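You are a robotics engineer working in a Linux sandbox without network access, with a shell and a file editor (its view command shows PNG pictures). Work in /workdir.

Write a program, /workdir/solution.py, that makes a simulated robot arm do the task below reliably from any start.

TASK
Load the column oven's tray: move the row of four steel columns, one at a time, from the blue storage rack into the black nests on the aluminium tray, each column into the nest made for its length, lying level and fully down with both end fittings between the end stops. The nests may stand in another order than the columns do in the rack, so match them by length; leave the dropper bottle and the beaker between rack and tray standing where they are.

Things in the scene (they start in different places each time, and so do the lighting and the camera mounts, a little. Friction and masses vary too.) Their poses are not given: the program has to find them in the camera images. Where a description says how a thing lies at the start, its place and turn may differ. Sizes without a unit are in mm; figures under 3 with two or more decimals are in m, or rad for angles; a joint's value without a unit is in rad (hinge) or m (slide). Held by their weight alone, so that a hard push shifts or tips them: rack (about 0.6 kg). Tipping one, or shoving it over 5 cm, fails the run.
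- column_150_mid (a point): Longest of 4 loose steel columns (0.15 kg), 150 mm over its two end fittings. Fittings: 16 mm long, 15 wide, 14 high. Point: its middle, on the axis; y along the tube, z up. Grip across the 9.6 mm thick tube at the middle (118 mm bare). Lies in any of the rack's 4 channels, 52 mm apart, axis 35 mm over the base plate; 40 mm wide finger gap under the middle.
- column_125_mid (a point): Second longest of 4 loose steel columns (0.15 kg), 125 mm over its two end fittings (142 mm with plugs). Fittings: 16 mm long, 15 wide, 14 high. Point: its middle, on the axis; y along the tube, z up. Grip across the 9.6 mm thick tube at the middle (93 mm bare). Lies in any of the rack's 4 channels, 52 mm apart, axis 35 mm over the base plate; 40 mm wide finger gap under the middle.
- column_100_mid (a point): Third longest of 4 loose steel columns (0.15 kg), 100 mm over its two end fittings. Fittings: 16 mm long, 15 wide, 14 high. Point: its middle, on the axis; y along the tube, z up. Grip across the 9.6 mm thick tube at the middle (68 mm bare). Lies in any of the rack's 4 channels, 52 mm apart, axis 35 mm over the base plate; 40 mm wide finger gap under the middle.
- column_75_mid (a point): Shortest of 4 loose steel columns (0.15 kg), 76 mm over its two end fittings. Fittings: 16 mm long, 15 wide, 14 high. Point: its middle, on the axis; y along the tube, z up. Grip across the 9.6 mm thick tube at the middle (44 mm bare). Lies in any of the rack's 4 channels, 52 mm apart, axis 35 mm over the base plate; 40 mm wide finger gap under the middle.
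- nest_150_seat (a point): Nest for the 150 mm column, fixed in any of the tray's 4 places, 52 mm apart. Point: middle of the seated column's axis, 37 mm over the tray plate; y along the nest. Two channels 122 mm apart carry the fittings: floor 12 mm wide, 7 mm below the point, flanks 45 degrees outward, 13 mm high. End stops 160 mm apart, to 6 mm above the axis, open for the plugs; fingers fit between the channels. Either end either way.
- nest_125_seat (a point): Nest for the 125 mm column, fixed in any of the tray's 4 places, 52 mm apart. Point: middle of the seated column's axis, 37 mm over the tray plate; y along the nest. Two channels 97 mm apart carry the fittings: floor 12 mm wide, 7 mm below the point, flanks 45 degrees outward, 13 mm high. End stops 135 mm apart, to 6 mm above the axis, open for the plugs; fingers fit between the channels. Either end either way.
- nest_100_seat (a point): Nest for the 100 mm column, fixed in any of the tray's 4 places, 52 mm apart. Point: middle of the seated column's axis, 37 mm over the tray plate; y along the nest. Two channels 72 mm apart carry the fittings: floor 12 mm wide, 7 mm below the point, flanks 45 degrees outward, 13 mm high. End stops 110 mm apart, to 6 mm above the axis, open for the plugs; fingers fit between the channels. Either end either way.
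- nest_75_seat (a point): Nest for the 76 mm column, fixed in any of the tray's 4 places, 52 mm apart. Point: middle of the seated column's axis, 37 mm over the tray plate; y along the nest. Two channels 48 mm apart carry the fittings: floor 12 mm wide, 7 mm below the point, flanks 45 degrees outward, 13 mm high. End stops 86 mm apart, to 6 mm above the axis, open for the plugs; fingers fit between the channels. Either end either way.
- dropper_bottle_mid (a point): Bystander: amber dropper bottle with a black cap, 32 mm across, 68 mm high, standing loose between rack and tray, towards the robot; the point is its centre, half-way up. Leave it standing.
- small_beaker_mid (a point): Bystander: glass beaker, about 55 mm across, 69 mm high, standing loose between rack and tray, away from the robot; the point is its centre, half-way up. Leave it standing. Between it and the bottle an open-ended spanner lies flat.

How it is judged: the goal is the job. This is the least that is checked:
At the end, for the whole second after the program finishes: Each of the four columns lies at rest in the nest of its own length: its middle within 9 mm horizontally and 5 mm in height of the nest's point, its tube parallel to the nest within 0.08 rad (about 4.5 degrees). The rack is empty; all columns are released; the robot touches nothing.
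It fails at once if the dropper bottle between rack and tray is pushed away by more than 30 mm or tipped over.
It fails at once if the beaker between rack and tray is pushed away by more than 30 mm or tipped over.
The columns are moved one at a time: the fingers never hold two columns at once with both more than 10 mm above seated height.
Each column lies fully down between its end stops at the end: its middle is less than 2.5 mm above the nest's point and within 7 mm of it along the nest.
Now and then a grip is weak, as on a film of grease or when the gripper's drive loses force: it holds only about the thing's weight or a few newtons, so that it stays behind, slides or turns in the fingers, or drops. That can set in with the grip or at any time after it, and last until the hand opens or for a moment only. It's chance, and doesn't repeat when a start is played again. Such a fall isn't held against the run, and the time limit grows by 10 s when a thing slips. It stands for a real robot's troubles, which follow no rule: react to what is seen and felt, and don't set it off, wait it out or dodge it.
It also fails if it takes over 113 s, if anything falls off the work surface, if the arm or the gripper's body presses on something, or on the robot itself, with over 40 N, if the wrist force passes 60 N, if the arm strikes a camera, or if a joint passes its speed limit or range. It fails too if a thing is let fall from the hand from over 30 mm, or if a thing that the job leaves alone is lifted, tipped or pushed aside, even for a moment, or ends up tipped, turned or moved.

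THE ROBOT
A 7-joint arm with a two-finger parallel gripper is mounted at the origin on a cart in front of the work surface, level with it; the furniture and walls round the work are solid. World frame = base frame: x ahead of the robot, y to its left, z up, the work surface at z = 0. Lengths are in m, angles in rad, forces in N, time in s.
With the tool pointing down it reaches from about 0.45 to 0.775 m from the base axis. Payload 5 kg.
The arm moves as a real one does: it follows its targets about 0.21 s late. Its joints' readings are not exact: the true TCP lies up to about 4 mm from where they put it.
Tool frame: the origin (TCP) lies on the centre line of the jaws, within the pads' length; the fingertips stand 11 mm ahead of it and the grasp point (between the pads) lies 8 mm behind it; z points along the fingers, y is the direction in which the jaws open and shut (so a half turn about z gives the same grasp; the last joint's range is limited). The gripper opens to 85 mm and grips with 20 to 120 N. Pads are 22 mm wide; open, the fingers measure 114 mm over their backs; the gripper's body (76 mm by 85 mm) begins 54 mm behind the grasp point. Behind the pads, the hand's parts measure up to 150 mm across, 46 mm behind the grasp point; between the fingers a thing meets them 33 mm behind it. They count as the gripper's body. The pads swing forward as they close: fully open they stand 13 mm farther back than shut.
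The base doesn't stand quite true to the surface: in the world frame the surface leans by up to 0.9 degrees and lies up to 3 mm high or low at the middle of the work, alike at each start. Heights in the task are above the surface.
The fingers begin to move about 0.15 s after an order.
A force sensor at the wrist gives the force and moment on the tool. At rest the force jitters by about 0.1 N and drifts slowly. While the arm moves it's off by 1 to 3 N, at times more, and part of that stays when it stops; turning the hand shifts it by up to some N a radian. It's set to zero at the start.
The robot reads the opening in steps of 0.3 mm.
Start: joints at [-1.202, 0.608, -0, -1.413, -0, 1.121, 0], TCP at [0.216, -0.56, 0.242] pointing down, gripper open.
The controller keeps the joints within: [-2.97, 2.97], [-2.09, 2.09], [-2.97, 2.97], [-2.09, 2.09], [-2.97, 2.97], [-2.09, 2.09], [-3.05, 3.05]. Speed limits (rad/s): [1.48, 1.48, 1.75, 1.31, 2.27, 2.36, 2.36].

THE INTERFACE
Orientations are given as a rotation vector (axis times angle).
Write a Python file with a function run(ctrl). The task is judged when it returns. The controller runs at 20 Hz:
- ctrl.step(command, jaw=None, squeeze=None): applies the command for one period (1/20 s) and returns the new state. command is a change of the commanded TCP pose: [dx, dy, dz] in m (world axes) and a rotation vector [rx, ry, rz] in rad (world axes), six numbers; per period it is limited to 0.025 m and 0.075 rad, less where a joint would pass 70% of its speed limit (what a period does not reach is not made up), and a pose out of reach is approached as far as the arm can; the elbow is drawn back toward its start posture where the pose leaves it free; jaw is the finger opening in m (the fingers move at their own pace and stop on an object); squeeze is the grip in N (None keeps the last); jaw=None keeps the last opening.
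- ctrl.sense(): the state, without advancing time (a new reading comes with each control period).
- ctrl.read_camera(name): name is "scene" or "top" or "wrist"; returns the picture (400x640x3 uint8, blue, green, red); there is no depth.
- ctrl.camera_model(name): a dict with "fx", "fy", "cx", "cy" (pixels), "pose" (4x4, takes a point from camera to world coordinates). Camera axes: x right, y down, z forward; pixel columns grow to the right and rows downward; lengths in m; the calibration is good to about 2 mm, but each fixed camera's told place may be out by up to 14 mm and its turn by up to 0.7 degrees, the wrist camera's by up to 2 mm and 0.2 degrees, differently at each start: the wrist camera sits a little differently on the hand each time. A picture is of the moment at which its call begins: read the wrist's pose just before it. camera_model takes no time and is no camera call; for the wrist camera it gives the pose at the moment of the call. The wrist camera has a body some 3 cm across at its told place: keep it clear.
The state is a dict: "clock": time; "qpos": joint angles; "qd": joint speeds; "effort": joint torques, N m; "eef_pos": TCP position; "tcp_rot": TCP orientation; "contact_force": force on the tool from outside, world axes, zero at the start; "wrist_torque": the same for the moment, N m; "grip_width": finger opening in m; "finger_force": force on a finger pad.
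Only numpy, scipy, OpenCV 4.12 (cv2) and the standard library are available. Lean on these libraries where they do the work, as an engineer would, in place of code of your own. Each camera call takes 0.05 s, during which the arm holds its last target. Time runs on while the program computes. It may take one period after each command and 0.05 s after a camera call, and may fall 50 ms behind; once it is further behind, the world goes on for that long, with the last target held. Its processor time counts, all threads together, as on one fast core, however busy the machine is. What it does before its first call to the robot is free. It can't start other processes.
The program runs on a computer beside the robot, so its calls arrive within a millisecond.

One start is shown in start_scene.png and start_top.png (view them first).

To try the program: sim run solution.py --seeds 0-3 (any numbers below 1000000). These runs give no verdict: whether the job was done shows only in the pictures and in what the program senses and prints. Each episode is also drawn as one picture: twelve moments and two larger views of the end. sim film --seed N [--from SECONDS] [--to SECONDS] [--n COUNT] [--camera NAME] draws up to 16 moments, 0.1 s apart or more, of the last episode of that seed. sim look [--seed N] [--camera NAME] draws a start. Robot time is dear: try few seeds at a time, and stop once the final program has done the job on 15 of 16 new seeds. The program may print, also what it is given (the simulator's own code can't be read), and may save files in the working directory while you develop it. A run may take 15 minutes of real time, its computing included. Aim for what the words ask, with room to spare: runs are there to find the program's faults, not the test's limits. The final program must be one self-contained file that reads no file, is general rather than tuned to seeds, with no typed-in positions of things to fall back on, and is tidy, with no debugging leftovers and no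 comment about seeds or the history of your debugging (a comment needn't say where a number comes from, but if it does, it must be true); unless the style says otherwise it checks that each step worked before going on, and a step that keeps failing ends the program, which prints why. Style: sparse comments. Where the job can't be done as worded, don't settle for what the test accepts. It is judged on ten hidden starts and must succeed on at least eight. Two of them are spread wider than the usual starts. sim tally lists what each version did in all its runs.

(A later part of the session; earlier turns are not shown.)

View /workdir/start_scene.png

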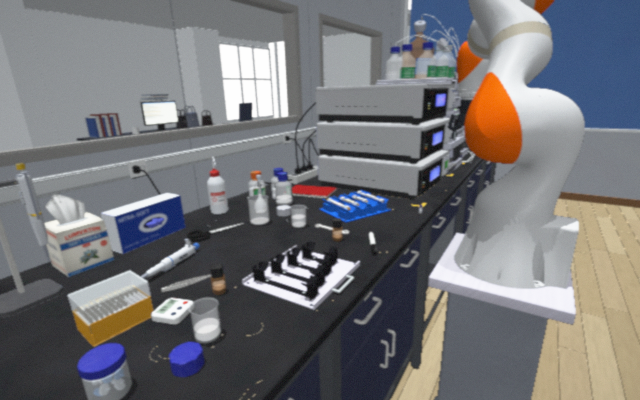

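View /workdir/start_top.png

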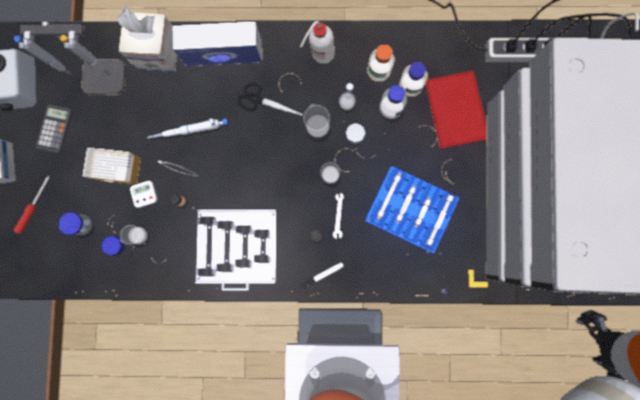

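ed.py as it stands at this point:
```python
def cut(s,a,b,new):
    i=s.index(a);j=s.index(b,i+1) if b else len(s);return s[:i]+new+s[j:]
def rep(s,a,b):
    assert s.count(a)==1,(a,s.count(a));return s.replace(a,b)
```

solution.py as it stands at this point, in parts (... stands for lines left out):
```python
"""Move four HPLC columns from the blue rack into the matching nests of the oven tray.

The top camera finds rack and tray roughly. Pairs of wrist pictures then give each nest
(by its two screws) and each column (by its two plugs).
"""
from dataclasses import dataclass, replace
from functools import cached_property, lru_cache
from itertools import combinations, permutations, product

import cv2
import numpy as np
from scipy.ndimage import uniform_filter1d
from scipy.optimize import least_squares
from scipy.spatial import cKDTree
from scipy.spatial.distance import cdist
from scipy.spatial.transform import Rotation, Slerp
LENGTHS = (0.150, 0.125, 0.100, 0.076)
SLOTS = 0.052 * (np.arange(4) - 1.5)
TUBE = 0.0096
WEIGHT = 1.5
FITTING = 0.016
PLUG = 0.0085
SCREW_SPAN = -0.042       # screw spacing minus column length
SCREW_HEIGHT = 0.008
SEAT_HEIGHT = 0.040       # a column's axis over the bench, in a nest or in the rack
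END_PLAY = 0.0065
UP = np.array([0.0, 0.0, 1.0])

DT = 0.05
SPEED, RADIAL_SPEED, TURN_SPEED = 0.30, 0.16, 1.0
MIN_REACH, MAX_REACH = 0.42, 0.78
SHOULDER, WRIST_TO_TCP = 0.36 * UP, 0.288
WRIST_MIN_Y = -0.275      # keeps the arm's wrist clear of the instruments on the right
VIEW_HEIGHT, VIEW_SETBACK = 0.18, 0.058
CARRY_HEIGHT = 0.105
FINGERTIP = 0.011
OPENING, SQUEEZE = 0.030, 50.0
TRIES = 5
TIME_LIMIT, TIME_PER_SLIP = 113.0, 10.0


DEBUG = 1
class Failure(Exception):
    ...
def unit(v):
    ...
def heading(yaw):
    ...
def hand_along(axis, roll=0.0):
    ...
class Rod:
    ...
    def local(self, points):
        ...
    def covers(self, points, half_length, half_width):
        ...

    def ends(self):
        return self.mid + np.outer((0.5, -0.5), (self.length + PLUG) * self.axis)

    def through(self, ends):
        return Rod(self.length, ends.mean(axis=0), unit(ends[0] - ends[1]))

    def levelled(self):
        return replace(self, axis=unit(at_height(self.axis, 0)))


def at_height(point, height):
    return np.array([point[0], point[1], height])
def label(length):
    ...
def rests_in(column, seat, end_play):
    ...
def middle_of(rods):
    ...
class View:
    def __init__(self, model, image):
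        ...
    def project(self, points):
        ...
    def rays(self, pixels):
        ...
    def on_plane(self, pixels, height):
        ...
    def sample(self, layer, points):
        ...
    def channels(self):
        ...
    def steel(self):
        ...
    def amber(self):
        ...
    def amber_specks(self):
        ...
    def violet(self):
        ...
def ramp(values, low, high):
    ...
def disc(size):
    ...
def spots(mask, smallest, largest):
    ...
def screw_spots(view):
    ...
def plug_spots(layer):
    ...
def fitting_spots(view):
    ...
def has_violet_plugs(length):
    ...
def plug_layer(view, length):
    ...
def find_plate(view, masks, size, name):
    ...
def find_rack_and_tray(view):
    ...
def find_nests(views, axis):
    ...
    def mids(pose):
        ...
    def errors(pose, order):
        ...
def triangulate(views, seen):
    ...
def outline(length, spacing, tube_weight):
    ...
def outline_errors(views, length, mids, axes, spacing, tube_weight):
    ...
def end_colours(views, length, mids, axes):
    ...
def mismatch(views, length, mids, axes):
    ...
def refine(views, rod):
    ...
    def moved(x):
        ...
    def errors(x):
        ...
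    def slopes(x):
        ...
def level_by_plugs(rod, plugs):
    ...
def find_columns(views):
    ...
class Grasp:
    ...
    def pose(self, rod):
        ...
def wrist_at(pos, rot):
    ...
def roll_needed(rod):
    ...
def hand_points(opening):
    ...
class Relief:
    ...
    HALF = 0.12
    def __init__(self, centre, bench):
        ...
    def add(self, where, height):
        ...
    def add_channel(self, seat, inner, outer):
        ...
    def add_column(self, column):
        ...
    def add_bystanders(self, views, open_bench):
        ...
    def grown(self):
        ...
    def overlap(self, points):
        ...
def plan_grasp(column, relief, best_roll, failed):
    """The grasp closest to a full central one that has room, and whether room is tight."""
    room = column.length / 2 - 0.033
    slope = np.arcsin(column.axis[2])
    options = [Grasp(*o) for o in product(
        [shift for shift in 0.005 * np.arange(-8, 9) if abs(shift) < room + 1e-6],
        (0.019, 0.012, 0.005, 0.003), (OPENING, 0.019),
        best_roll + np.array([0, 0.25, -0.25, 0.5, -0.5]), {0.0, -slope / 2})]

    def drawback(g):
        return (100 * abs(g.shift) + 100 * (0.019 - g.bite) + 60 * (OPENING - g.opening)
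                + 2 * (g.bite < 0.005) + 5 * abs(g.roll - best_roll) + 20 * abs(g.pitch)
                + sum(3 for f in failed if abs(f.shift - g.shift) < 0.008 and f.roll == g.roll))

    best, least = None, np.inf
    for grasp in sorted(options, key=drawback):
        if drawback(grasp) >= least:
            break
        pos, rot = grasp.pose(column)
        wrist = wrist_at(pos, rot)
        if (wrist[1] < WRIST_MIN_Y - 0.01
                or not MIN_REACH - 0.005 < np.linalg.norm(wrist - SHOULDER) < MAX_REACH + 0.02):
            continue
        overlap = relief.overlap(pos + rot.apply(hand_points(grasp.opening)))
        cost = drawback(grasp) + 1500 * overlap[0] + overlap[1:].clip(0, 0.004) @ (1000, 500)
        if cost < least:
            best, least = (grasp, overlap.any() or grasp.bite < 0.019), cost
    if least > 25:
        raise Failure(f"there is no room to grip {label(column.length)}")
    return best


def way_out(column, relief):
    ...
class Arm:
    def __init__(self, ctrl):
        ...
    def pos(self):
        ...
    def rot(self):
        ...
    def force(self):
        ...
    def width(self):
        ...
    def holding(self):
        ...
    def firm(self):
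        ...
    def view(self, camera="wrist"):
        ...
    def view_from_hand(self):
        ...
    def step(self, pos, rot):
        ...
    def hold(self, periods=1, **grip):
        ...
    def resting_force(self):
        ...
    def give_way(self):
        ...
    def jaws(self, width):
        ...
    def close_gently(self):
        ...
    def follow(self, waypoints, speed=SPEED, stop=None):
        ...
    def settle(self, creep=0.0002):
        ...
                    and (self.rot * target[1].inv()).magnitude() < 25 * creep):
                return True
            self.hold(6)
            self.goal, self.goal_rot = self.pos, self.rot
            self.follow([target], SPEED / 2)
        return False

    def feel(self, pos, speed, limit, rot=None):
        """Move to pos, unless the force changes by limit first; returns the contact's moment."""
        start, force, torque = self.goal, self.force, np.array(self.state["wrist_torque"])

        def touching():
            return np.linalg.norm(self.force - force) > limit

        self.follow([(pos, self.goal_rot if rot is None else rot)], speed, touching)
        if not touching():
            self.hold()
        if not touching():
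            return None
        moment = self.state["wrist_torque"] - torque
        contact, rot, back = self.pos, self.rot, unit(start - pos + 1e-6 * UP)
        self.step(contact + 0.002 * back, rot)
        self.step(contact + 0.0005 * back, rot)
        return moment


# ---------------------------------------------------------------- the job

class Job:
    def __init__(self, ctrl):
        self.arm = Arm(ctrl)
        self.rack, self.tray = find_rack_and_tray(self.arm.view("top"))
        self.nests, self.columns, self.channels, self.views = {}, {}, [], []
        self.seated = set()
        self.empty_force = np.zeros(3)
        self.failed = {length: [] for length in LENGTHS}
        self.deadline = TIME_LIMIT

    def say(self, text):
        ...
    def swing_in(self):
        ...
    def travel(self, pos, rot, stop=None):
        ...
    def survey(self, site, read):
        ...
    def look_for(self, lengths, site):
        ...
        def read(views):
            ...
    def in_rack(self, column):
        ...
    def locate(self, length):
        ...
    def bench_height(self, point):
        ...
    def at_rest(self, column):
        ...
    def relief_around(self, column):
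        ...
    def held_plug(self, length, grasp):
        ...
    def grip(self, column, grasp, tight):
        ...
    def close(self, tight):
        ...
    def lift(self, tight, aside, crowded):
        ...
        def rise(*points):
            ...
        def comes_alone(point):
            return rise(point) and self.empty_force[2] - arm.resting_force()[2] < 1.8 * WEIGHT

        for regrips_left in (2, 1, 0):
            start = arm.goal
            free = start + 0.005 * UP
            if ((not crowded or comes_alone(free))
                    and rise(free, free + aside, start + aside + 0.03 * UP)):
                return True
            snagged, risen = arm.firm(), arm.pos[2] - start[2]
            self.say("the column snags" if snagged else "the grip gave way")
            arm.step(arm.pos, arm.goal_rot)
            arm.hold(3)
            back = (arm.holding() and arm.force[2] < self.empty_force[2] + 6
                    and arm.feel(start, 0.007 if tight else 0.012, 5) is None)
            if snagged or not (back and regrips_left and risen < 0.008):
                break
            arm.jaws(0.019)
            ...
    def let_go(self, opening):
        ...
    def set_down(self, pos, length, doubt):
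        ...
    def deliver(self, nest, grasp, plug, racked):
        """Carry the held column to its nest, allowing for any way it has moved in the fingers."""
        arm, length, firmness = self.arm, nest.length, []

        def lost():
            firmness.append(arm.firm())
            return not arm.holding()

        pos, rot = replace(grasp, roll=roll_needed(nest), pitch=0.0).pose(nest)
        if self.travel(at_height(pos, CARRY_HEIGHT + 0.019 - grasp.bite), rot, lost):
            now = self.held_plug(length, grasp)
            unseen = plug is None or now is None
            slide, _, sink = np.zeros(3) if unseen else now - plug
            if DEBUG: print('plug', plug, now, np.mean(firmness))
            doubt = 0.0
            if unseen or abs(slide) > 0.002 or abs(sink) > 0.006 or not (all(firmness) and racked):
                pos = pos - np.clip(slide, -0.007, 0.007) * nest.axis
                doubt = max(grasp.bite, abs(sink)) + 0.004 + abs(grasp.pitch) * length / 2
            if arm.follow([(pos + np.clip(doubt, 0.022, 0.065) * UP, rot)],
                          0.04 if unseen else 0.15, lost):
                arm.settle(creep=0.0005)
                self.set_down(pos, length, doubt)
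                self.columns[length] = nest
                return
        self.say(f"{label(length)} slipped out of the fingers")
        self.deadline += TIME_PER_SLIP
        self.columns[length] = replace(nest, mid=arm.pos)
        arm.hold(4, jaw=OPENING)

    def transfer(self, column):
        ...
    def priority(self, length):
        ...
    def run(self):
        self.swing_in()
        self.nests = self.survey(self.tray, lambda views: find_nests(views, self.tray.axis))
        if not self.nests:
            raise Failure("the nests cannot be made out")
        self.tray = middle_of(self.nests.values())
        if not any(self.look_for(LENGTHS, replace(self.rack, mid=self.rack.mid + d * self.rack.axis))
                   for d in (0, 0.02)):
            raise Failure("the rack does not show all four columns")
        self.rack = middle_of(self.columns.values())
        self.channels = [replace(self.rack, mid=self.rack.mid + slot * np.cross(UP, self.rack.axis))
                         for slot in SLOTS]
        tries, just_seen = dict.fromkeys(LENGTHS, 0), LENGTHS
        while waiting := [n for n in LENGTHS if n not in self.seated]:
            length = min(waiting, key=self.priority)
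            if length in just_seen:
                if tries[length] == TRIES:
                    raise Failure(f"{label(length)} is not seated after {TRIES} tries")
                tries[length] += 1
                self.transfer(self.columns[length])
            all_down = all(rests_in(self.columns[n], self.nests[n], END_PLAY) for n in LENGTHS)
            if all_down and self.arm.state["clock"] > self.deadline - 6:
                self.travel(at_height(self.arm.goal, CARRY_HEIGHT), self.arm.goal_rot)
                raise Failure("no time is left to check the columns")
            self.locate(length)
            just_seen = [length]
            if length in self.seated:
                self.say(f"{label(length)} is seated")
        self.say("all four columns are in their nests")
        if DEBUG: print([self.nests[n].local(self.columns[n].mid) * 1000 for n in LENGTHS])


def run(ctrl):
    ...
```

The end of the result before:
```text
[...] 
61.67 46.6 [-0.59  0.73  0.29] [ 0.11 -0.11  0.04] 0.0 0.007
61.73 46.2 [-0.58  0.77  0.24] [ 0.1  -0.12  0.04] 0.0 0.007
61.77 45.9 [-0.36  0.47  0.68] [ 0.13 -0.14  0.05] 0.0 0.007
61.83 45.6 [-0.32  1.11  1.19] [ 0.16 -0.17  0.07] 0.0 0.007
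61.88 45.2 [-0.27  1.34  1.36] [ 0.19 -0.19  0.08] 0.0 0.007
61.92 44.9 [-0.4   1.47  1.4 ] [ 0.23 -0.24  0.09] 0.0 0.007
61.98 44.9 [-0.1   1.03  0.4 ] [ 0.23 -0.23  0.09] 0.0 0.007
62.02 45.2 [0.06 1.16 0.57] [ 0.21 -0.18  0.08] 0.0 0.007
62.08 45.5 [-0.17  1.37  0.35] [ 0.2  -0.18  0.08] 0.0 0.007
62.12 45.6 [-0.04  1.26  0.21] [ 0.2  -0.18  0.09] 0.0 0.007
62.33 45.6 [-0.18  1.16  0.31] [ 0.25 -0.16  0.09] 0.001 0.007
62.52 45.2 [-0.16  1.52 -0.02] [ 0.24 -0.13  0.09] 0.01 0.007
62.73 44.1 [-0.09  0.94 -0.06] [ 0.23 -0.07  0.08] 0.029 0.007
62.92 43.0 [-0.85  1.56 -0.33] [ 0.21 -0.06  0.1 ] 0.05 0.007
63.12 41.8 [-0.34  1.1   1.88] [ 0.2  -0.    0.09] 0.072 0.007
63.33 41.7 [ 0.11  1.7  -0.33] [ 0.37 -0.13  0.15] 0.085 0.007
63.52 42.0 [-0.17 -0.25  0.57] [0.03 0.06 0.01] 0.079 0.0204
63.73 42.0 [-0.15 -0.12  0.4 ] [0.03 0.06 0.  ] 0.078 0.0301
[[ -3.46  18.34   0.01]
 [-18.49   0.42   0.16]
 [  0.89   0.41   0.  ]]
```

```bash
cd /workdir; cat > e9.py <<'E'
from ed import *
import re
s=open('solution.py').read()
s=cut(s,"    def feel(","# -----",'''    def feel(self, pos, speed, limit, rot=None):
        """Move to pos, unless the force changes by limit or the held column is lost.

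        Returns the contact's moment about the TCP, or None without contact.
        """
        start, force, torque = self.goal, self.force, np.array(self.state["wrist_torque"])
        held = self.holding()

        def touching():
            return np.linalg.norm(self.force - force) > limit

        self.follow([(pos, self.goal_rot if rot is None else rot)], speed,
                    lambda: touching() or held != self.holding())
        if not touching():
            self.hold()
        if not touching():
            return None
        lever = self.rot.apply(SENSOR_TO_TCP * UP)
        moment = self.state["wrist_torque"] - torque - np.cross(lever, self.force - force)
        contact, rot, back = self.pos, self.rot, unit(start - pos + 1e-6 * UP)
        self.step(contact + 0.002 * back, rot)
        self.step(contact + 0.0005 * back, rot)
        return moment


''')
s=rep(s,"SHOULDER, WRIST_TO_TCP = 0.36 * UP, 0.288","SHOULDER, WRIST_TO_TCP, SENSOR_TO_TCP = 0.36 * UP, 0.288, 0.17")
s=rep(s,"np.clip(doubt, 0.022, 0.065)","np.clip(doubt, grasp.bite + 0.008, 0.065)")
s=rep(s,"doubt = max(grasp.bite, abs(sink)) + 0.004 +","doubt = max(grasp.bite, abs(sink), 0.012) + 0.004 +")
s=rep(s,"0.04 if unseen else 0.15","0.04 if now is None else 0.10")
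s=rep(s,"""        arm.hold(4, jaw=OPENING)
""","""        for _ in range(3):
            arm.step(arm.goal + 0.012 * UP, arm.goal_rot)
        arm.hold(2, jaw=OPENING)
""")
s=rep(s,"FINGERTIP = 0.011","FINGERTIP, FULL_BITE = 0.011, 0.019")
s=rep(s,"OPENING, SQUEEZE = 0.030, 50.0","OPENING, NARROW_OPENING, SQUEEZE = 0.030, 0.019, 50.0")
s=rep(s,"(0.019, 0.012, 0.005, 0.003), (OPENING, 0.019)","(FULL_BITE, 0.012, 0.005, 0.003), (OPENING, NARROW_OPENING)")
s=rep(s,"(0.019 - g.bite)","(FULL_BITE - g.bite)");s=rep(s,"bite < 0.019","bite < FULL_BITE");s=rep(s,"+ 0.019 - grasp","+ FULL_BITE - grasp");s=rep(s,"jaws(0.019)","jaws(NARROW_OPENING)")
s=rep(s,"""                self.say(f"{label(length)} is seated")""","""                offset = 1000 * self.nests[length].local(self.columns[length].mid)
                self.say(f"{label(length)} is seated (along, across, up: {offset.round(1)} mm)")""")
s=rep(s,"(by its two plugs)","(by its outline and its two plugs)")
s=''.join(l for l in s.splitlines(True) if 'DEBUG' not in l)
open('solution.py','w').write(s)
E
python3 e9.py; python3 -m pyflakes solution.py; awk 'length>101' solution.py; cat solution.py | sed -n '1,60p;470,1000p'
```

```text
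"""Move four HPLC columns from the blue rack into the matching nests of the oven tray.

The top camera finds rack and tray roughly. Pairs of wrist pictures then give each nest
(by its two screws) and each column (by its outline and its two plugs).
"""
from dataclasses import dataclass, replace
from functools import cached_property, lru_cache
from itertools import combinations, permutations, product

import cv2
import numpy as np
from scipy.ndimage import uniform_filter1d
from scipy.optimize import least_squares
from scipy.spatial import cKDTree
from scipy.spatial.distance import cdist
from scipy.spatial.transform import Rotation, Slerp

LENGTHS = (0.150, 0.125, 0.100, 0.076)
SLOTS = 0.052 * (np.arange(4) - 1.5)
TUBE = 0.0096
WEIGHT = 1.5
FITTING = 0.016
PLUG = 0.0085
SCREW_SPAN = -0.042       # screw spacing minus column length
SCREW_HEIGHT = 0.008
SEAT_HEIGHT = 0.040       # a column's axis over the bench, in a nest or in the rack
END_PLAY = 0.0065
UP = np.array([0.0, 0.0, 1.0])

DT = 0.05
SPEED, RADIAL_SPEED, TURN_SPEED = 0.30, 0.16, 1.0
MIN_REACH, MAX_REACH = 0.42, 0.78
SHOULDER, WRIST_TO_TCP, SENSOR_TO_TCP = 0.36 * UP, 0.288, 0.17
WRIST_MIN_Y = -0.275      # keeps the arm's wrist clear of the instruments on the right
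VIEW_HEIGHT, VIEW_SETBACK = 0.18, 0.058
CARRY_HEIGHT = 0.105
FINGERTIP, FULL_BITE = 0.011, 0.019
OPENING, NARROW_OPENING, SQUEEZE = 0.030, 0.019, 50.0
TRIES = 5
TIME_LIMIT, TIME_PER_SLIP = 113.0, 10.0


class Failure(Exception):
    pass


def unit(v):
    return v / np.linalg.norm(v, axis=-1, keepdims=True)


def heading(yaw):
    return np.array([np.cos(yaw), np.sin(yaw), 0.0])


def hand_along(axis, roll=0.0):
    """Downward tool orientation with its x along the axis, rolled about it."""
    y = unit(np.cross(axis, UP))
    frame = Rotation.from_matrix(np.column_stack([axis, y, np.cross(axis, y)]))
    return frame * Rotation.from_euler("x", roll)

        """Whatever stands out from the bench in every view, bulky and well above it."""
        solid = open_bench.copy()
        for view in views:
            solid &= view.sample(np.maximum(view.steel, view.amber), self.grid + 0.025 * UP) > 0.4
        solid = cv2.morphologyEx(solid.astype(np.uint8), cv2.MORPH_OPEN, disc(19))
        self.add(cv2.dilate(solid, disc(15)) > 0, self.grid[..., 2] + 0.072)

    @cached_property
    def grown(self):
        return np.array([cv2.dilate(self.height.astype(np.float32), disc(n)) for n in (3, 7, 11)])

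    def overlap(self, points):
        """How deep the points reach into the relief, grown sideways by 1, 3 and 5 mm."""
        cells = np.rint((points - self.grid[0, 0])[:, :2] * 1000).astype(int)
        i, j = cells.clip(0, len(self.grid) - 1).T
        return np.maximum(self.grown[:, i, j] + 0.001 - points[:, 2], 0).max(axis=1)


def plan_grasp(column, relief, best_roll, failed):
    """The grasp closest to a full central one that has room, and whether room is tight."""
    room = column.length / 2 - 0.033
    slope = np.arcsin(column.axis[2])
    options = [Grasp(*o) for o in product(
        [shift for shift in 0.005 * np.arange(-8, 9) if abs(shift) < room + 1e-6],
        (FULL_BITE, 0.012, 0.005, 0.003), (OPENING, NARROW_OPENING),
        best_roll + np.array([0, 0.25, -0.25, 0.5, -0.5]), {0.0, -slope / 2})]

    def drawback(g):
        return (100 * abs(g.shift) + 100 * (FULL_BITE - g.bite) + 60 * (OPENING - g.opening)
                + 2 * (g.bite < 0.005) + 5 * abs(g.roll - best_roll) + 20 * abs(g.pitch)
                + sum(3 for f in failed if abs(f.shift - g.shift) < 0.008 and f.roll == g.roll))

    best, least = None, np.inf
    for grasp in sorted(options, key=drawback):
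        if drawback(grasp) >= least:
            break
        pos, rot = grasp.pose(column)
        wrist = wrist_at(pos, rot)
        if (wrist[1] < WRIST_MIN_Y - 0.01
                or not MIN_REACH - 0.005 < np.linalg.norm(wrist - SHOULDER) < MAX_REACH + 0.02):
            continue
        overlap = relief.overlap(pos + rot.apply(hand_points(grasp.opening)))
        cost = drawback(grasp) + 1500 * overlap[0] + overlap[1:].clip(0, 0.004) @ (1000, 500)
        if cost < least:
            best, least = (grasp, overlap.any() or grasp.bite < FULL_BITE), cost
    if least > 25:
        raise Failure(f"there is no room to grip {label(column.length)}")
    return best


def way_out(column, relief):
    """The least sideways move that takes a column out from under any overhang."""
    side = unit(np.cross(UP, column.axis))
    half = column.length / 2
    top = np.array([column.mid + s * column.axis + k * side * radius + 0.010 * UP
                    for s in np.linspace(-half - PLUG, half + PLUG, 40) for k in (-1, 0, 1)
                    for radius in [0.007 if half - FITTING < abs(s) < half else 0.004]])
    moves = [0.002 * (a * column.axis + b * side) for a in range(-10, 11, 2) for b in range(-6, 7)]
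    return min(moves, key=lambda move: np.linalg.norm(move)
               + (relief.overlap(top + move) > 0) @ (0.03, 0.005, 0))


# ---------------------------------------------------------------- motion

class Arm:
    def __init__(self, ctrl):
        self.ctrl = ctrl
        self.state = ctrl.sense()
        self.squeeze = SQUEEZE
        self.goal, self.goal_rot = self.pos, self.rot
        tool = np.eye(4)
        tool[:3, :3], tool[:3, 3] = self.rot.as_matrix(), self.pos
        model = ctrl.camera_model("wrist")
        self.camera_on_hand = {**model, "pose": np.linalg.inv(tool) @ model["pose"]}

    @property
    def pos(self):
        return np.array(self.state["eef_pos"])

    @property
    def rot(self):
        return Rotation.from_rotvec(self.state["tcp_rot"])

    @property
    def force(self):
        return np.array(self.state["contact_force"])

    @property
    def width(self):
        return self.state["grip_width"]

    def holding(self):
        return 0.003 < self.width < TUBE + 0.003

    def firm(self):
        return self.holding() and self.state["finger_force"] > self.squeeze / 2

    def view(self, camera="wrist"):
        self.state = self.ctrl.sense()
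        return View(self.ctrl.camera_model(camera), self.ctrl.read_camera(camera))

    def view_from_hand(self):
        return View(self.camera_on_hand, self.ctrl.read_camera("wrist"))

    def step(self, pos, rot):
        turn = (rot * self.goal_rot.inv()).as_rotvec()
        self.state = self.ctrl.step(np.r_[pos - self.goal, turn])
        self.goal, self.goal_rot = pos, rot

    def hold(self, periods=1, **grip):
        for _ in range(periods):
            self.state = self.ctrl.step(np.zeros(6), **grip)

    def resting_force(self):
        forces = []
        for _ in range(6):
            self.hold()
            forces.append(self.force)
        return np.mean(forces[2:], axis=0)

    def give_way(self):
        """Back off from a hard contact."""
        for _ in range(20):
            if np.linalg.norm(self.force) < 15:
                break
            self.step(self.goal + 0.0004 * unit(self.force), self.goal_rot)

    def jaws(self, width):
        self.give_way()
        self.hold(4, jaw=width, squeeze=self.squeeze)
        for _ in range(20):
            before = self.width
            self.hold()
            self.give_way()
            if abs(self.width - before) < 1e-4:
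                break

    def close_gently(self):
        """Close bit by bit, giving way when a finger wedges against something."""
        rest = self.force
        for _ in range(60):
            push = self.force - rest
            if np.linalg.norm(push) > 6:
                self.step(self.goal + 0.0002 * unit(push), self.goal_rot)
            elif self.width < TUBE + 0.001:
                break
            else:
                self.hold(jaw=self.width - 0.004)
        self.jaws(0)

    def follow(self, waypoints, speed=SPEED, stop=None):
        """Glide through (position, rotation) waypoints; False if stop() cut it short."""
        points = np.array([self.goal] + [p for p, _ in waypoints])
        rots = Rotation.concatenate([self.goal_rot] + [r for _, r in waypoints])
        spans = np.max([np.linalg.norm(np.diff(points, axis=0), axis=1) / speed,
                        np.abs(np.diff(np.hypot(*points.T[:2]))) / RADIAL_SPEED,
                        (rots[1:] * rots[:-1].inv()).magnitude() / TURN_SPEED], axis=0)
        knots = np.r_[0, np.cumsum(spans + 1e-6)]
        times = np.arange(-2 * DT, knots[-1] + 4 * DT, DT).clip(0, knots[-1])
        track = np.column_stack([np.interp(times, knots, c) for c in points.T] + [times])
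        track = uniform_filter1d(track, 7, axis=0, mode="nearest")
        turns = Slerp(knots, rots)(track[:, 3].clip(0, knots[-1]))
        for pos, rot in zip(track[:, :3], turns):
            self.step(pos, rot)
            if stop and stop():
                return False
        return True

    def settle(self, creep=0.0002):
        """Come to rest and make up any motion that the controller has dropped."""
        target = self.goal, self.goal_rot
        for _ in range(4):
            for _ in range(30):
                before = self.pos
                self.hold()
                if (np.linalg.norm(self.pos - before) < creep
                        and np.abs(self.state["qd"]).max() < 100 * creep):
                    break
            if (np.linalg.norm(self.pos - target[0]) < 3 * creep
                    and (self.rot * target[1].inv()).magnitude() < 25 * creep):
                return True
            self.hold(6)
            self.goal, self.goal_rot = self.pos, self.rot
            self.follow([target], SPEED / 2)
        return False

    def feel(self, pos, speed, limit, rot=None):
        """Move to pos, unless the force changes by limit or the held column is lost.

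        Returns the contact's moment about the TCP, or None without contact.
        """
        start, force, torque = self.goal, self.force, np.array(self.state["wrist_torque"])
        held = self.holding()

        def touching():
            return np.linalg.norm(self.force - force) > limit

        self.follow([(pos, self.goal_rot if rot is None else rot)], speed,
                    lambda: touching() or held != self.holding())
        if not touching():
            self.hold()
        if not touching():
            return None
        lever = self.rot.apply(SENSOR_TO_TCP * UP)
        moment = self.state["wrist_torque"] - torque - np.cross(lever, self.force - force)
        contact, rot, back = self.pos, self.rot, unit(start - pos + 1e-6 * UP)
        self.step(contact + 0.002 * back, rot)
        self.step(contact + 0.0005 * back, rot)
        return moment


# ---------------------------------------------------------------- the job

class Job:
    def __init__(self, ctrl):
        self.arm = Arm(ctrl)
        self.rack, self.tray = find_rack_and_tray(self.arm.view("top"))
        self.nests, self.columns, self.channels, self.views = {}, {}, [], []
        self.seated = set()
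        self.empty_force = np.zeros(3)
        self.failed = {length: [] for length in LENGTHS}
        self.deadline = TIME_LIMIT

    def say(self, text):
        print(f"{self.arm.state['clock']:5.1f} s: {text}")

    def swing_in(self):
        """Draw the hand in towards the base, so that it swings clear of the instruments."""
        start = np.arctan2(self.arm.pos[1], self.arm.pos[0])
        self.arm.hold(jaw=OPENING, squeeze=SQUEEZE)
        self.arm.follow([(0.385 * heading(a) + 0.32 * UP, hand_along(heading(a)))
                         for a in np.linspace(start, np.copysign(0.5, start), 3)])

    def travel(self, pos, rot, stop=None):
        """Go up, across and down, passing above the bottle and the beaker."""
        arm = self.arm
        return arm.follow([(at_height(arm.goal, max(arm.goal[2], CARRY_HEIGHT)), arm.goal_rot),
                           (at_height(pos, max(pos[2], CARRY_HEIGHT)), rot),
                           (pos, rot)], stop=stop)

    def survey(self, site, read):
        """Take wrist pictures around a site until read(views) makes something of them."""
        axis = site.levelled().axis
        inward = np.cross(UP, axis)
        inward *= np.copysign(1, inward @ ((self.rack.mid + self.tray.mid) / 2 - site.mid))
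        places = []
        for along, across in ((0, -0.04), (0, 0.07), (-0.025, 0.015)):
            place = at_height(site.mid + (along - VIEW_SETBACK) * axis + across * inward, 0)
            place = np.linalg.norm(place).clip(MIN_REACH, MAX_REACH - 0.02) * unit(place)
            places.append(place + VIEW_HEIGHT * UP)
        places = np.array(places)
        places[:, 1] += max(0, WRIST_MIN_Y - places[:, 1].min())
        places[:2] = sorted(places[:2].copy(), key=lambda p: np.linalg.norm(p - self.arm.goal))
        self.views = []
        for place in places:
            self.travel(place, hand_along(axis))
            self.arm.settle(creep=0.001)
            self.views.append(self.arm.view())
            if len(self.views) > 1 and (result := read(self.views)):
                return result
        return None

    def look_for(self, lengths, site):
        """Note every column seen at the site; True if these are among them."""
        expected = set(lengths) | (self.seated if site is self.tray else set())
        seen = {}

        def read(views):
            seen.update({n: column for n, column in find_columns(views).items()
                         if n in lengths or site.covers(column.mid, 0.12, 0.14)})
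            return expected <= set(seen)

        self.survey(site, read)
        self.columns.update(seen)
        self.seated -= expected | set(seen)
        self.seated |= {n for n in seen if rests_in(seen[n], self.nests[n], END_PLAY)}
        return set(lengths) <= set(seen)

    def in_rack(self, column):
        return any(rests_in(column, replace(channel, mid=channel.mid + rise * UP), 0.012)
                   for channel in self.channels for rise in (0, 0.002))

    def locate(self, length):
        """Find a column, starting where it was last known to be."""
        last = self.columns[length]
        sites = [site for site in (self.rack, self.tray) if site.covers(last.mid, 0.05, 0.11)]
        between = replace(self.tray, mid=(self.rack.mid + self.tray.mid) / 2)
        inward = unit(self.tray.mid - self.rack.mid)
        inward *= np.copysign(1, inward @ (between.mid - last.mid))
        moves = [0.1 * inward, -0.1 * inward, -0.07 * between.axis, 0.07 * between.axis]
        sites = sites or [replace(between, mid=last.mid)]
        sites += [replace(between, mid=last.mid + move) for move in moves]
        sites += sorted((between, self.rack, self.tray),
                        key=lambda site: np.linalg.norm(site.mid - last.mid))
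        for site in sites:
            if self.look_for([length], site):
                if length not in self.seated and not self.in_rack(self.columns[length]):
                    self.look_for([length], self.columns[length])
                return self.columns[length]
            if self.arm.state["clock"] > self.deadline - 7:
                break
        raise Failure(f"{label(length)} cannot be found")

    def bench_height(self, point):
        line = self.tray.mid - self.rack.mid
        share = (point - self.rack.mid) @ line / (line @ line)
        return self.rack.mid[2] + share * line[2] - SEAT_HEIGHT

    def at_rest(self, column):
        """The measured pose, made to agree with what the column must be lying on."""
        bench = self.bench_height(column.mid)
        if self.in_rack(column):
            return replace(column.levelled(), mid=at_height(column.mid, bench + SEAT_HEIGHT))
        if abs(column.axis[2]) * column.length < 0.004:
            column = column.levelled()
        ends = column.ends()
        lowest = bench + 0.006 + 0.003 * self.tray.covers(ends, 0.107, 0.114)
        ends[:, 2] = np.maximum(ends[:, 2], lowest)
        return column.through(ends)

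    def relief_around(self, column):
        lowest = column.mid[2] - abs(column.axis[2]) * column.length / 2 - 0.007
        relief = Relief(column.mid, min(self.bench_height(column.mid), lowest))
        rack = self.rack.covers(relief.grid, 0.090, 0.108)
        tray = self.tray.covers(relief.grid, 0.107, 0.114)
        rims = ((tray | self.tray.covers(relief.grid, 0.132, 0.038))
                & ~self.tray.covers(relief.grid, 0.100, 0.114))
        relief.add(rack, min(self.rack.mid[2] - 0.035, lowest))
        relief.add(tray, min(self.tray.mid[2] - 0.037, lowest))
        relief.add(rims, self.tray.mid[2] - 0.020)
        for channel in self.channels:
            relief.add_channel(channel, 0.020, 0.082)
        for nest in self.nests.values():
            relief.add_channel(nest, nest.length / 2 - 0.018, nest.length / 2 + 0.009)
            relief.add(nest.covers(relief.grid, nest.length / 2, 0.007), nest.mid[2] - 0.033)
        for other in self.columns.values():
            if other.length != column.length:
                relief.add_column(other)
        relief.add_bystanders(self.views, ~self.rack.covers(relief.grid, 0.09, 0.108)
                              & ~self.tray.covers(relief.grid, 0.11, 0.117))
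        return relief

    def held_plug(self, length, grasp):
        """Where the plug beside the camera lies in the jaws' plane, in the tool frame."""
        view = self.arm.view_from_hand()
        nominal = [(length + PLUG) / 2 - grasp.shift, 0, FINGERTIP - grasp.bite]
        layer = view.violet if has_violet_plugs(length) else view.amber
        pixels = spots(cv2.medianBlur((layer > 0.35).astype(np.uint8), 7), 100, 600)
        away = np.abs(pixels - view.project(nominal)) @ (1 / 20, 1 / 50)
        if not len(pixels) or away.min() > 1:
            return None
        ray = view.rays(pixels[away.argmin()])[0]
        return view.origin - ray * view.origin[1] / ray[1]

    def grip(self, column, grasp, tight):
        arm = self.arm
        pos, rot = grasp.pose(column)
        ahead = rot.apply(UP)
        arm.squeeze = SQUEEZE if grasp.bite > 0.01 else 0.7 * SQUEEZE
        arm.hold(jaw=grasp.opening, squeeze=arm.squeeze)
        self.travel(pos - (0.05 if tight else 0.04) * ahead, rot)
        if not arm.settle(creep=0.0005):
            return False
        self.empty_force = arm.force
        if tight:
            self.empty_force = arm.resting_force()
            touch = arm.feel(pos - (grasp.bite + 0.006) * ahead, 0.02, 5)
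            if touch is None:
                touch = arm.feel(pos + 0.001 * ahead, 0.007, 3)
        else:
            touch = arm.feel(pos, 0.05, 6)
        if touch is not None and (pos - arm.goal) @ ahead > grasp.bite + 0.002:
            return False
        arm.hold(2)
        self.close(tight)
        if grasp.bite < 0.005:
            # Nearly shut, the fingers may have room to go deeper.
            arm.jaws(TUBE + 0.004)
            arm.feel(arm.goal + 0.004 * ahead, 0.005, 3)
            self.close(tight)
        return arm.holding()

    def close(self, tight):
        if tight:
            self.arm.close_gently()
        else:
            self.arm.jaws(0)

    def lift(self, tight, aside, crowded):
        """Raise the column out of its place; if it snags or the grip gives, put it back."""
        arm = self.arm

        def rise(*points):
            limit = np.linalg.norm(arm.force) + 12
            return arm.follow([(p, arm.goal_rot) for p in points], 0.025 if tight else 0.07,
                              lambda: not arm.firm() or np.linalg.norm(arm.force) > limit)

        def comes_alone(point):
            return rise(point) and self.empty_force[2] - arm.resting_force()[2] < 1.8 * WEIGHT

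        for regrips_left in (2, 1, 0):
            start = arm.goal
            free = start + 0.005 * UP
            if ((not crowded or comes_alone(free))
                    and rise(free, free + aside, start + aside + 0.03 * UP)):
                return True
            snagged, risen = arm.firm(), arm.pos[2] - start[2]
            self.say("the column snags" if snagged else "the grip gave way")
            arm.step(arm.pos, arm.goal_rot)
            arm.hold(3)
            back = (arm.holding() and arm.force[2] < self.empty_force[2] + 6
                    and arm.feel(start, 0.007 if tight else 0.012, 5) is None)
            if snagged or not (back and regrips_left and risen < 0.008):
                break
            arm.jaws(NARROW_OPENING)
            self.close(tight)
        return False

    def let_go(self, opening):
        arm = self.arm
        arm.jaws(opening)
        arm.follow([(arm.goal - 0.03 * arm.goal_rot.apply(UP), arm.goal_rot)], 0.1)

    def set_down(self, pos, length, doubt):
        """Lower until the column bears, slowly all the way if in doubt, and let go."""
        arm = self.arm
        stages = [(-0.010, 0.007)] if doubt else [(0.004, 0.014), (-0.004, 0.004)]
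        moment = None
        for height, speed in stages:
            if moment is None and arm.holding() and arm.goal[2] > pos[2] + height + 0.001:
                moment = arm.feel(pos + height * UP, speed, 3 + 50 * speed)
        early = arm.goal[2] - pos[2]
        if moment is not None and early > 0.005:
            # One end may have landed first: swing the other down about it.
            jaw, lever = arm.goal_rot.apply([0, 1, 0]), (length - FITTING) / 2
            angle = np.copysign(min(early / lever, 0.3), moment @ jaw)
            end = arm.goal + np.sign(angle) * lever * arm.goal_rot.apply([1, 0, 0])
            turn = Rotation.from_rotvec(angle * jaw)
            arm.hold(3)
            arm.feel(end + turn.apply(arm.goal - end), 0.006, 4, turn * arm.goal_rot)
        arm.jaws(OPENING)

    def deliver(self, nest, grasp, plug, racked):
        """Carry the held column to its nest, allowing for any way it has moved in the fingers."""
        arm, length, firmness = self.arm, nest.length, []

        def lost():
            firmness.append(arm.firm())
            return not arm.holding()

        pos, rot = replace(grasp, roll=roll_needed(nest), pitch=0.0).pose(nest)
        if self.travel(at_height(pos, CARRY_HEIGHT + FULL_BITE - grasp.bite), rot, lost):
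            now = self.held_plug(length, grasp)
            unseen = plug is None or now is None
            slide, _, sink = np.zeros(3) if unseen else now - plug
            doubt = 0.0
            if unseen or abs(slide) > 0.002 or abs(sink) > 0.006 or not (all(firmness) and racked):
                pos = pos - np.clip(slide, -0.007, 0.007) * nest.axis
                doubt = max(grasp.bite, abs(sink), 0.012) + 0.004 + abs(grasp.pitch) * length / 2
            if arm.follow([(pos + np.clip(doubt, grasp.bite + 0.008, 0.065) * UP, rot)],
                          0.04 if now is None else 0.10, lost):
                arm.settle(creep=0.0005)
                self.set_down(pos, length, doubt)
                self.columns[length] = nest
                return
        self.say(f"{label(length)} slipped out of the fingers")
        self.deadline += TIME_PER_SLIP
        self.columns[length] = replace(nest, mid=arm.pos)
        for _ in range(3):
            arm.step(arm.goal + 0.012 * UP, arm.goal_rot)
        arm.hold(2, jaw=OPENING)

    def transfer(self, column):
        """One try at bringing a column to its nest; the next look tells how it went."""
        length = column.length
        nest, racked = self.nests[length], self.in_rack(column)
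        column = self.at_rest(column)
        relief = self.relief_around(column)
        grasp, tight = plan_grasp(column, relief, min(roll_needed(column), roll_needed(nest)),
                                  self.failed[length])
        tight = tight or not racked
        aside = way_out(column, relief) if tight else np.zeros(3)
        crowded = any(column.covers(other.mid, 0.06, 0.025)
                      for other in self.columns.values() if other.length != length)
        if self.grip(column, grasp, tight):
            plug = self.held_plug(length, grasp)
            if self.lift(tight, aside, crowded):
                self.deliver(nest, grasp, plug, racked)
                return
        self.say(f"{label(length)} did not come up")
        if not racked:
            self.failed[length].append(grasp)
        self.let_go(grasp.opening)

    def priority(self, length):
        """Strays first, from the top; then whichever means least carrying over other columns."""
        column, way = self.columns[length], self.tray.mid - self.rack.mid
        waiting = set(LENGTHS) - self.seated - {length}
        if not self.in_rack(column):
            blocked = any(self.nests[length].covers(self.columns[n].mid, 0.1, 0.03) for n in waiting)
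            return 0, blocked - column.mid[2]
        return 1, sum(int((self.columns[n].mid - column.mid) @ way > 0)
                      + int((self.nests[n].mid - self.nests[length].mid) @ way > 0) for n in waiting)

    def run(self):
        self.swing_in()
        self.nests = self.survey(self.tray, lambda views: find_nests(views, self.tray.axis))
        if not self.nests:
            raise Failure("the nests cannot be made out")
        self.tray = middle_of(self.nests.values())
        if not any(self.look_for(LENGTHS, replace(self.rack, mid=self.rack.mid + d * self.rack.axis))
                   for d in (0, 0.02)):
            raise Failure("the rack does not show all four columns")
        self.rack = middle_of(self.columns.values())
        self.channels = [replace(self.rack, mid=self.rack.mid + slot * np.cross(UP, self.rack.axis))
                         for slot in SLOTS]
        tries, just_seen = dict.fromkeys(LENGTHS, 0), LENGTHS
        while waiting := [n for n in LENGTHS if n not in self.seated]:
            length = min(waiting, key=self.priority)
            if length in just_seen:
                if tries[length] == TRIES:
                    raise Failure(f"{label(length)} is not seated after {TRIES} tries")
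                tries[length] += 1
                self.transfer(self.columns[length])
            all_down = all(rests_in(self.columns[n], self.nests[n], END_PLAY) for n in LENGTHS)
            if all_down and self.arm.state["clock"] > self.deadline - 6:
                self.travel(at_height(self.arm.goal, CARRY_HEIGHT), self.arm.goal_rot)
                raise Failure("no time is left to check the columns")
            self.locate(length)
            just_seen = [length]
            if length in self.seated:
```

```bash
cd /workdir; cat > e10.py <<'E'
from ed import *
s=open('solution.py').read()
s=rep(s,"dict.fromkeys(LENGTHS, 0), LENGTHS","dict.fromkeys(LENGTHS, 0), set(LENGTHS)")
s=rep(s,"                self.transfer(self.columns[length])\n","                self.transfer(self.columns[length])\n                just_seen.clear()\n")
s=rep(s,"just_seen = [length]","just_seen.add(length)")
s=cut(s,"        self.nests = self.survey(","        self.rack = middle_of",'''        for shift in (0, 0.02, -0.02):
            self.nests = self.nests or self.survey(
                self.tray.shifted(shift), lambda views: find_nests(views, self.tray.axis))
        if not self.nests:
            raise Failure("the nests cannot be made out")
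        self.tray = middle_of(self.nests.values())
        if not any(self.look_for(LENGTHS, self.rack.shifted(shift)) for shift in (0, 0.02, -0.02)):
            raise Failure("the rack does not show all four columns")
''')
s=rep(s,"    def levelled(","""    def shifted(self, along):
        return replace(self, mid=self.mid + along * self.axis)

    def levelled(""")
s=rep(s,"turn * arm.goal_rot)\n","""turn * arm.goal_rot)
            if arm.holding() and arm.goal[2] > pos[2] + 0.022:
                # Too high to let go: press on, so that it turns level in the pads.
                arm.feel(pos + 0.015 * UP, 0.008, 12)
""")
s=rep(s,"                return self.columns[length]\n","                return\n")
open('solution.py','w').write(s)
E
python3 e10.py; time sim run solution.py --seeds 100-107
```

```text
seed 100: ran (73.49 s, 0.19 s of it while the program computed)
  peaks (forces smoothed over 0.04 s; joint_speed as a share of its limit): {'wrist_N': 15.64, 'joint_speed': 0.46}
  printed:
     21.8 s: the 100 mm column is seated (along, across, up: [-1.5 -1.   0.8] mm)
     38.1 s: the 150 mm column is seated (along, across, up: [-1.5 -0.6 -0.2] mm)
     55.5 s: the 125 mm column is seated (along, across, up: [-1.4 -0.4  0.6] mm)
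     72.1 s: the 76 mm column is seated (along, across, up: [-0.2  0.2 -1.1] mm)
     72.1 s: all four columns are in their nests
seed 101: ran (70.75 s, 0.25 s of it while the program computed)
  peaks (forces smoothed over 0.04 s; joint_speed as a share of its limit): {'wrist_N': 15.48, 'joint_speed': 0.45}
  printed:
     21.6 s: the 150 mm column is seated (along, across, up: [-0.6 -0.7  0.1] mm)
     27.5 s: the grip gave way
     37.8 s: the 100 mm column is seated (along, across, up: [ 0.3 -1.6  0. ] mm)
     53.9 s: the 125 mm column is seated (along, across, up: [ 0.4 -1.6  0.6] mm)
     69.4 s: the 76 mm column is seated (along, across, up: [ 0.8 -2.1 -0.6] mm)
     69.4 s: all four columns are in their nests
seed 102: ran (71.6 s, 0.05 s of it while the program computed)
  peaks (forces smoothed over 0.04 s; joint_speed as a share of its limit): {'wrist_N': 12.38, 'joint_speed': 0.51}
  printed:
     21.9 s: the 150 mm column is seated (along, across, up: [-2.1 -0.9 -1. ] mm)
     37.7 s: the 125 mm column is seated (along, across, up: [-1.4 -0.8  0.9] mm)
     53.8 s: the 100 mm column is seated (along, across, up: [-2.1  0.2 -1. ] mm)
     70.2 s: the 76 mm column is seated (along, across, up: [-1.4 -0.7 -0.5] mm)
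     70.2 s: all four columns are in their nests
seed 103: ran (72.28 s, 0.53 s of it while the program computed)
  peaks (forces smoothed over 0.04 s; joint_speed as a share of its limit): {'wrist_N': 12.66, 'joint_speed': 0.5}
  printed:
     22.8 s: the 125 mm column is seated (along, across, up: [ 0.6 -2.1  0.8] mm)
     39.4 s: the 100 mm column is seated (along, across, up: [ 0.8 -1.1  0.1] mm)
     54.8 s: the 76 mm column is seated (along, across, up: [ 0.3 -1.5  0. ] mm)
     70.9 s: the 150 mm column is seated (along, across, up: [ 0.5 -1.7 -0.2] mm)
     70.9 s: all four columns are in their nests
seed 104: ran (69.45 s, 0.25 s of it while the program computed)
  peaks (forces smoothed over 0.04 s; joint_speed as a share of its limit): {'wrist_N': 25.82, 'joint_speed': 0.5}
  printed:
     10.7 s: the grip gave way
     20.7 s: the 150 mm column is seated (along, across, up: [-1.4 -0.5 -0.6] mm)
     36.6 s: the 125 mm column is seated (along, across, up: [-1.7 -0.8  0.9] mm)
     53.0 s: the 100 mm column is seated (along, across, up: [-0.7 -0.4  0.6] mm)
     68.1 s: the 76 mm column is seated (along, across, up: [-0.2 -0.   0.1] mm)
     68.1 s: all four columns are in their nests
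seed 105: ran (76.56 s, 0.26 s of it while the program computed)
  peaks (forces smoothed over 0.04 s; joint_speed as a share of its limit): {'wrist_N': 10.6, 'joint_speed': 0.43}
  printed:
     23.3 s: the 76 mm column is seated (along, across, up: [-0.2 -2.  -2.4] mm)
     40.0 s: the 150 mm column is seated (along, across, up: [-1.5 -2.5 -1.1] mm)
     55.8 s: the 125 mm column is seated (along, across, up: [-0.4 -1.3  0.8] mm)
     57.3 s: the 76 mm column is seated (along, across, up: [-0.5 -2.1 -0.8] mm)
     73.7 s: the 100 mm column is seated (along, across, up: [-0.3 -1.8 -1. ] mm)
     75.2 s: the 76 mm column is seated (along, across, up: [-0.4 -2.1 -0.8] mm)
     75.2 s: all four columns are in their nests
seed 106: ran (72.8 s, 0.2 s of it while the program computed)
  peaks (forces smoothed over 0.04 s; joint_speed as a share of its limit): {'wrist_N': 12.15, 'joint_speed': 0.51}
  printed:
     21.6 s: the 76 mm column is seated (along, across, up: [-0.6 -1.2  0.1] mm)
     36.9 s: the 150 mm column is seated (along, across, up: [-1.1 -1.9 -1.6] mm)
     52.4 s: the 125 mm column is seated (along, across, up: [ 0.1 -1.8  0.9] mm)
     71.5 s: the 100 mm column is seated (along, across, up: [ 1.  -1.7  0.1] mm)
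     71.5 s: all four columns are in their nests
seed 107: ran (73.34 s, 0.24 s of it while the program computed)
  peaks (forces smoothed over 0.04 s; joint_speed as a share of its limit): {'wrist_N': 31.16, 'joint_speed': 0.48}
  printed:
     20.5 s: the 100 mm column is seated (along, across, up: [-1.3 -1.3  0. ] mm)
     37.3 s: the 76 mm column is seated (along, across, up: [-0.6 -0.5  0.7] mm)
     52.8 s: the 125 mm column is seated (along, across, up: [-1.  -0.1  0. ] mm)
     54.2 s: the 76 mm column is seated (along, across, up: [-1.5 -0.5  0.4] mm)
     70.5 s: the 150 mm column is seated (along, across, up: [-1.5  0.3 -0.2] mm)
     72.0 s: the 76 mm column is seated (along, across, up: [-1.4 -0.5  0.3] mm)
     72.0 s: all four columns are in their nests
seed 100 drawn, picture: /workdir/pics/film_32_100.png
seed 101 drawn, picture: /workdir/pics/film_32_101.png
seed 102 drawn, picture: /workdir/pics/film_32_102.png
seed 103 drawn, picture: /workdir/pics/film_32_103.png
seed 104 drawn, picture: /workdir/pics/film_32_104.png
seed 105 drawn, picture: /workdir/pics/film_32_105.png
seed 106 drawn, picture: /workdir/pics/film_32_106.png
seed 107 drawn, picture: /workdir/pics/film_32_107.png
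8 run

real	7m47.181s
user	0m0.055s
sys	0m0.009s
```

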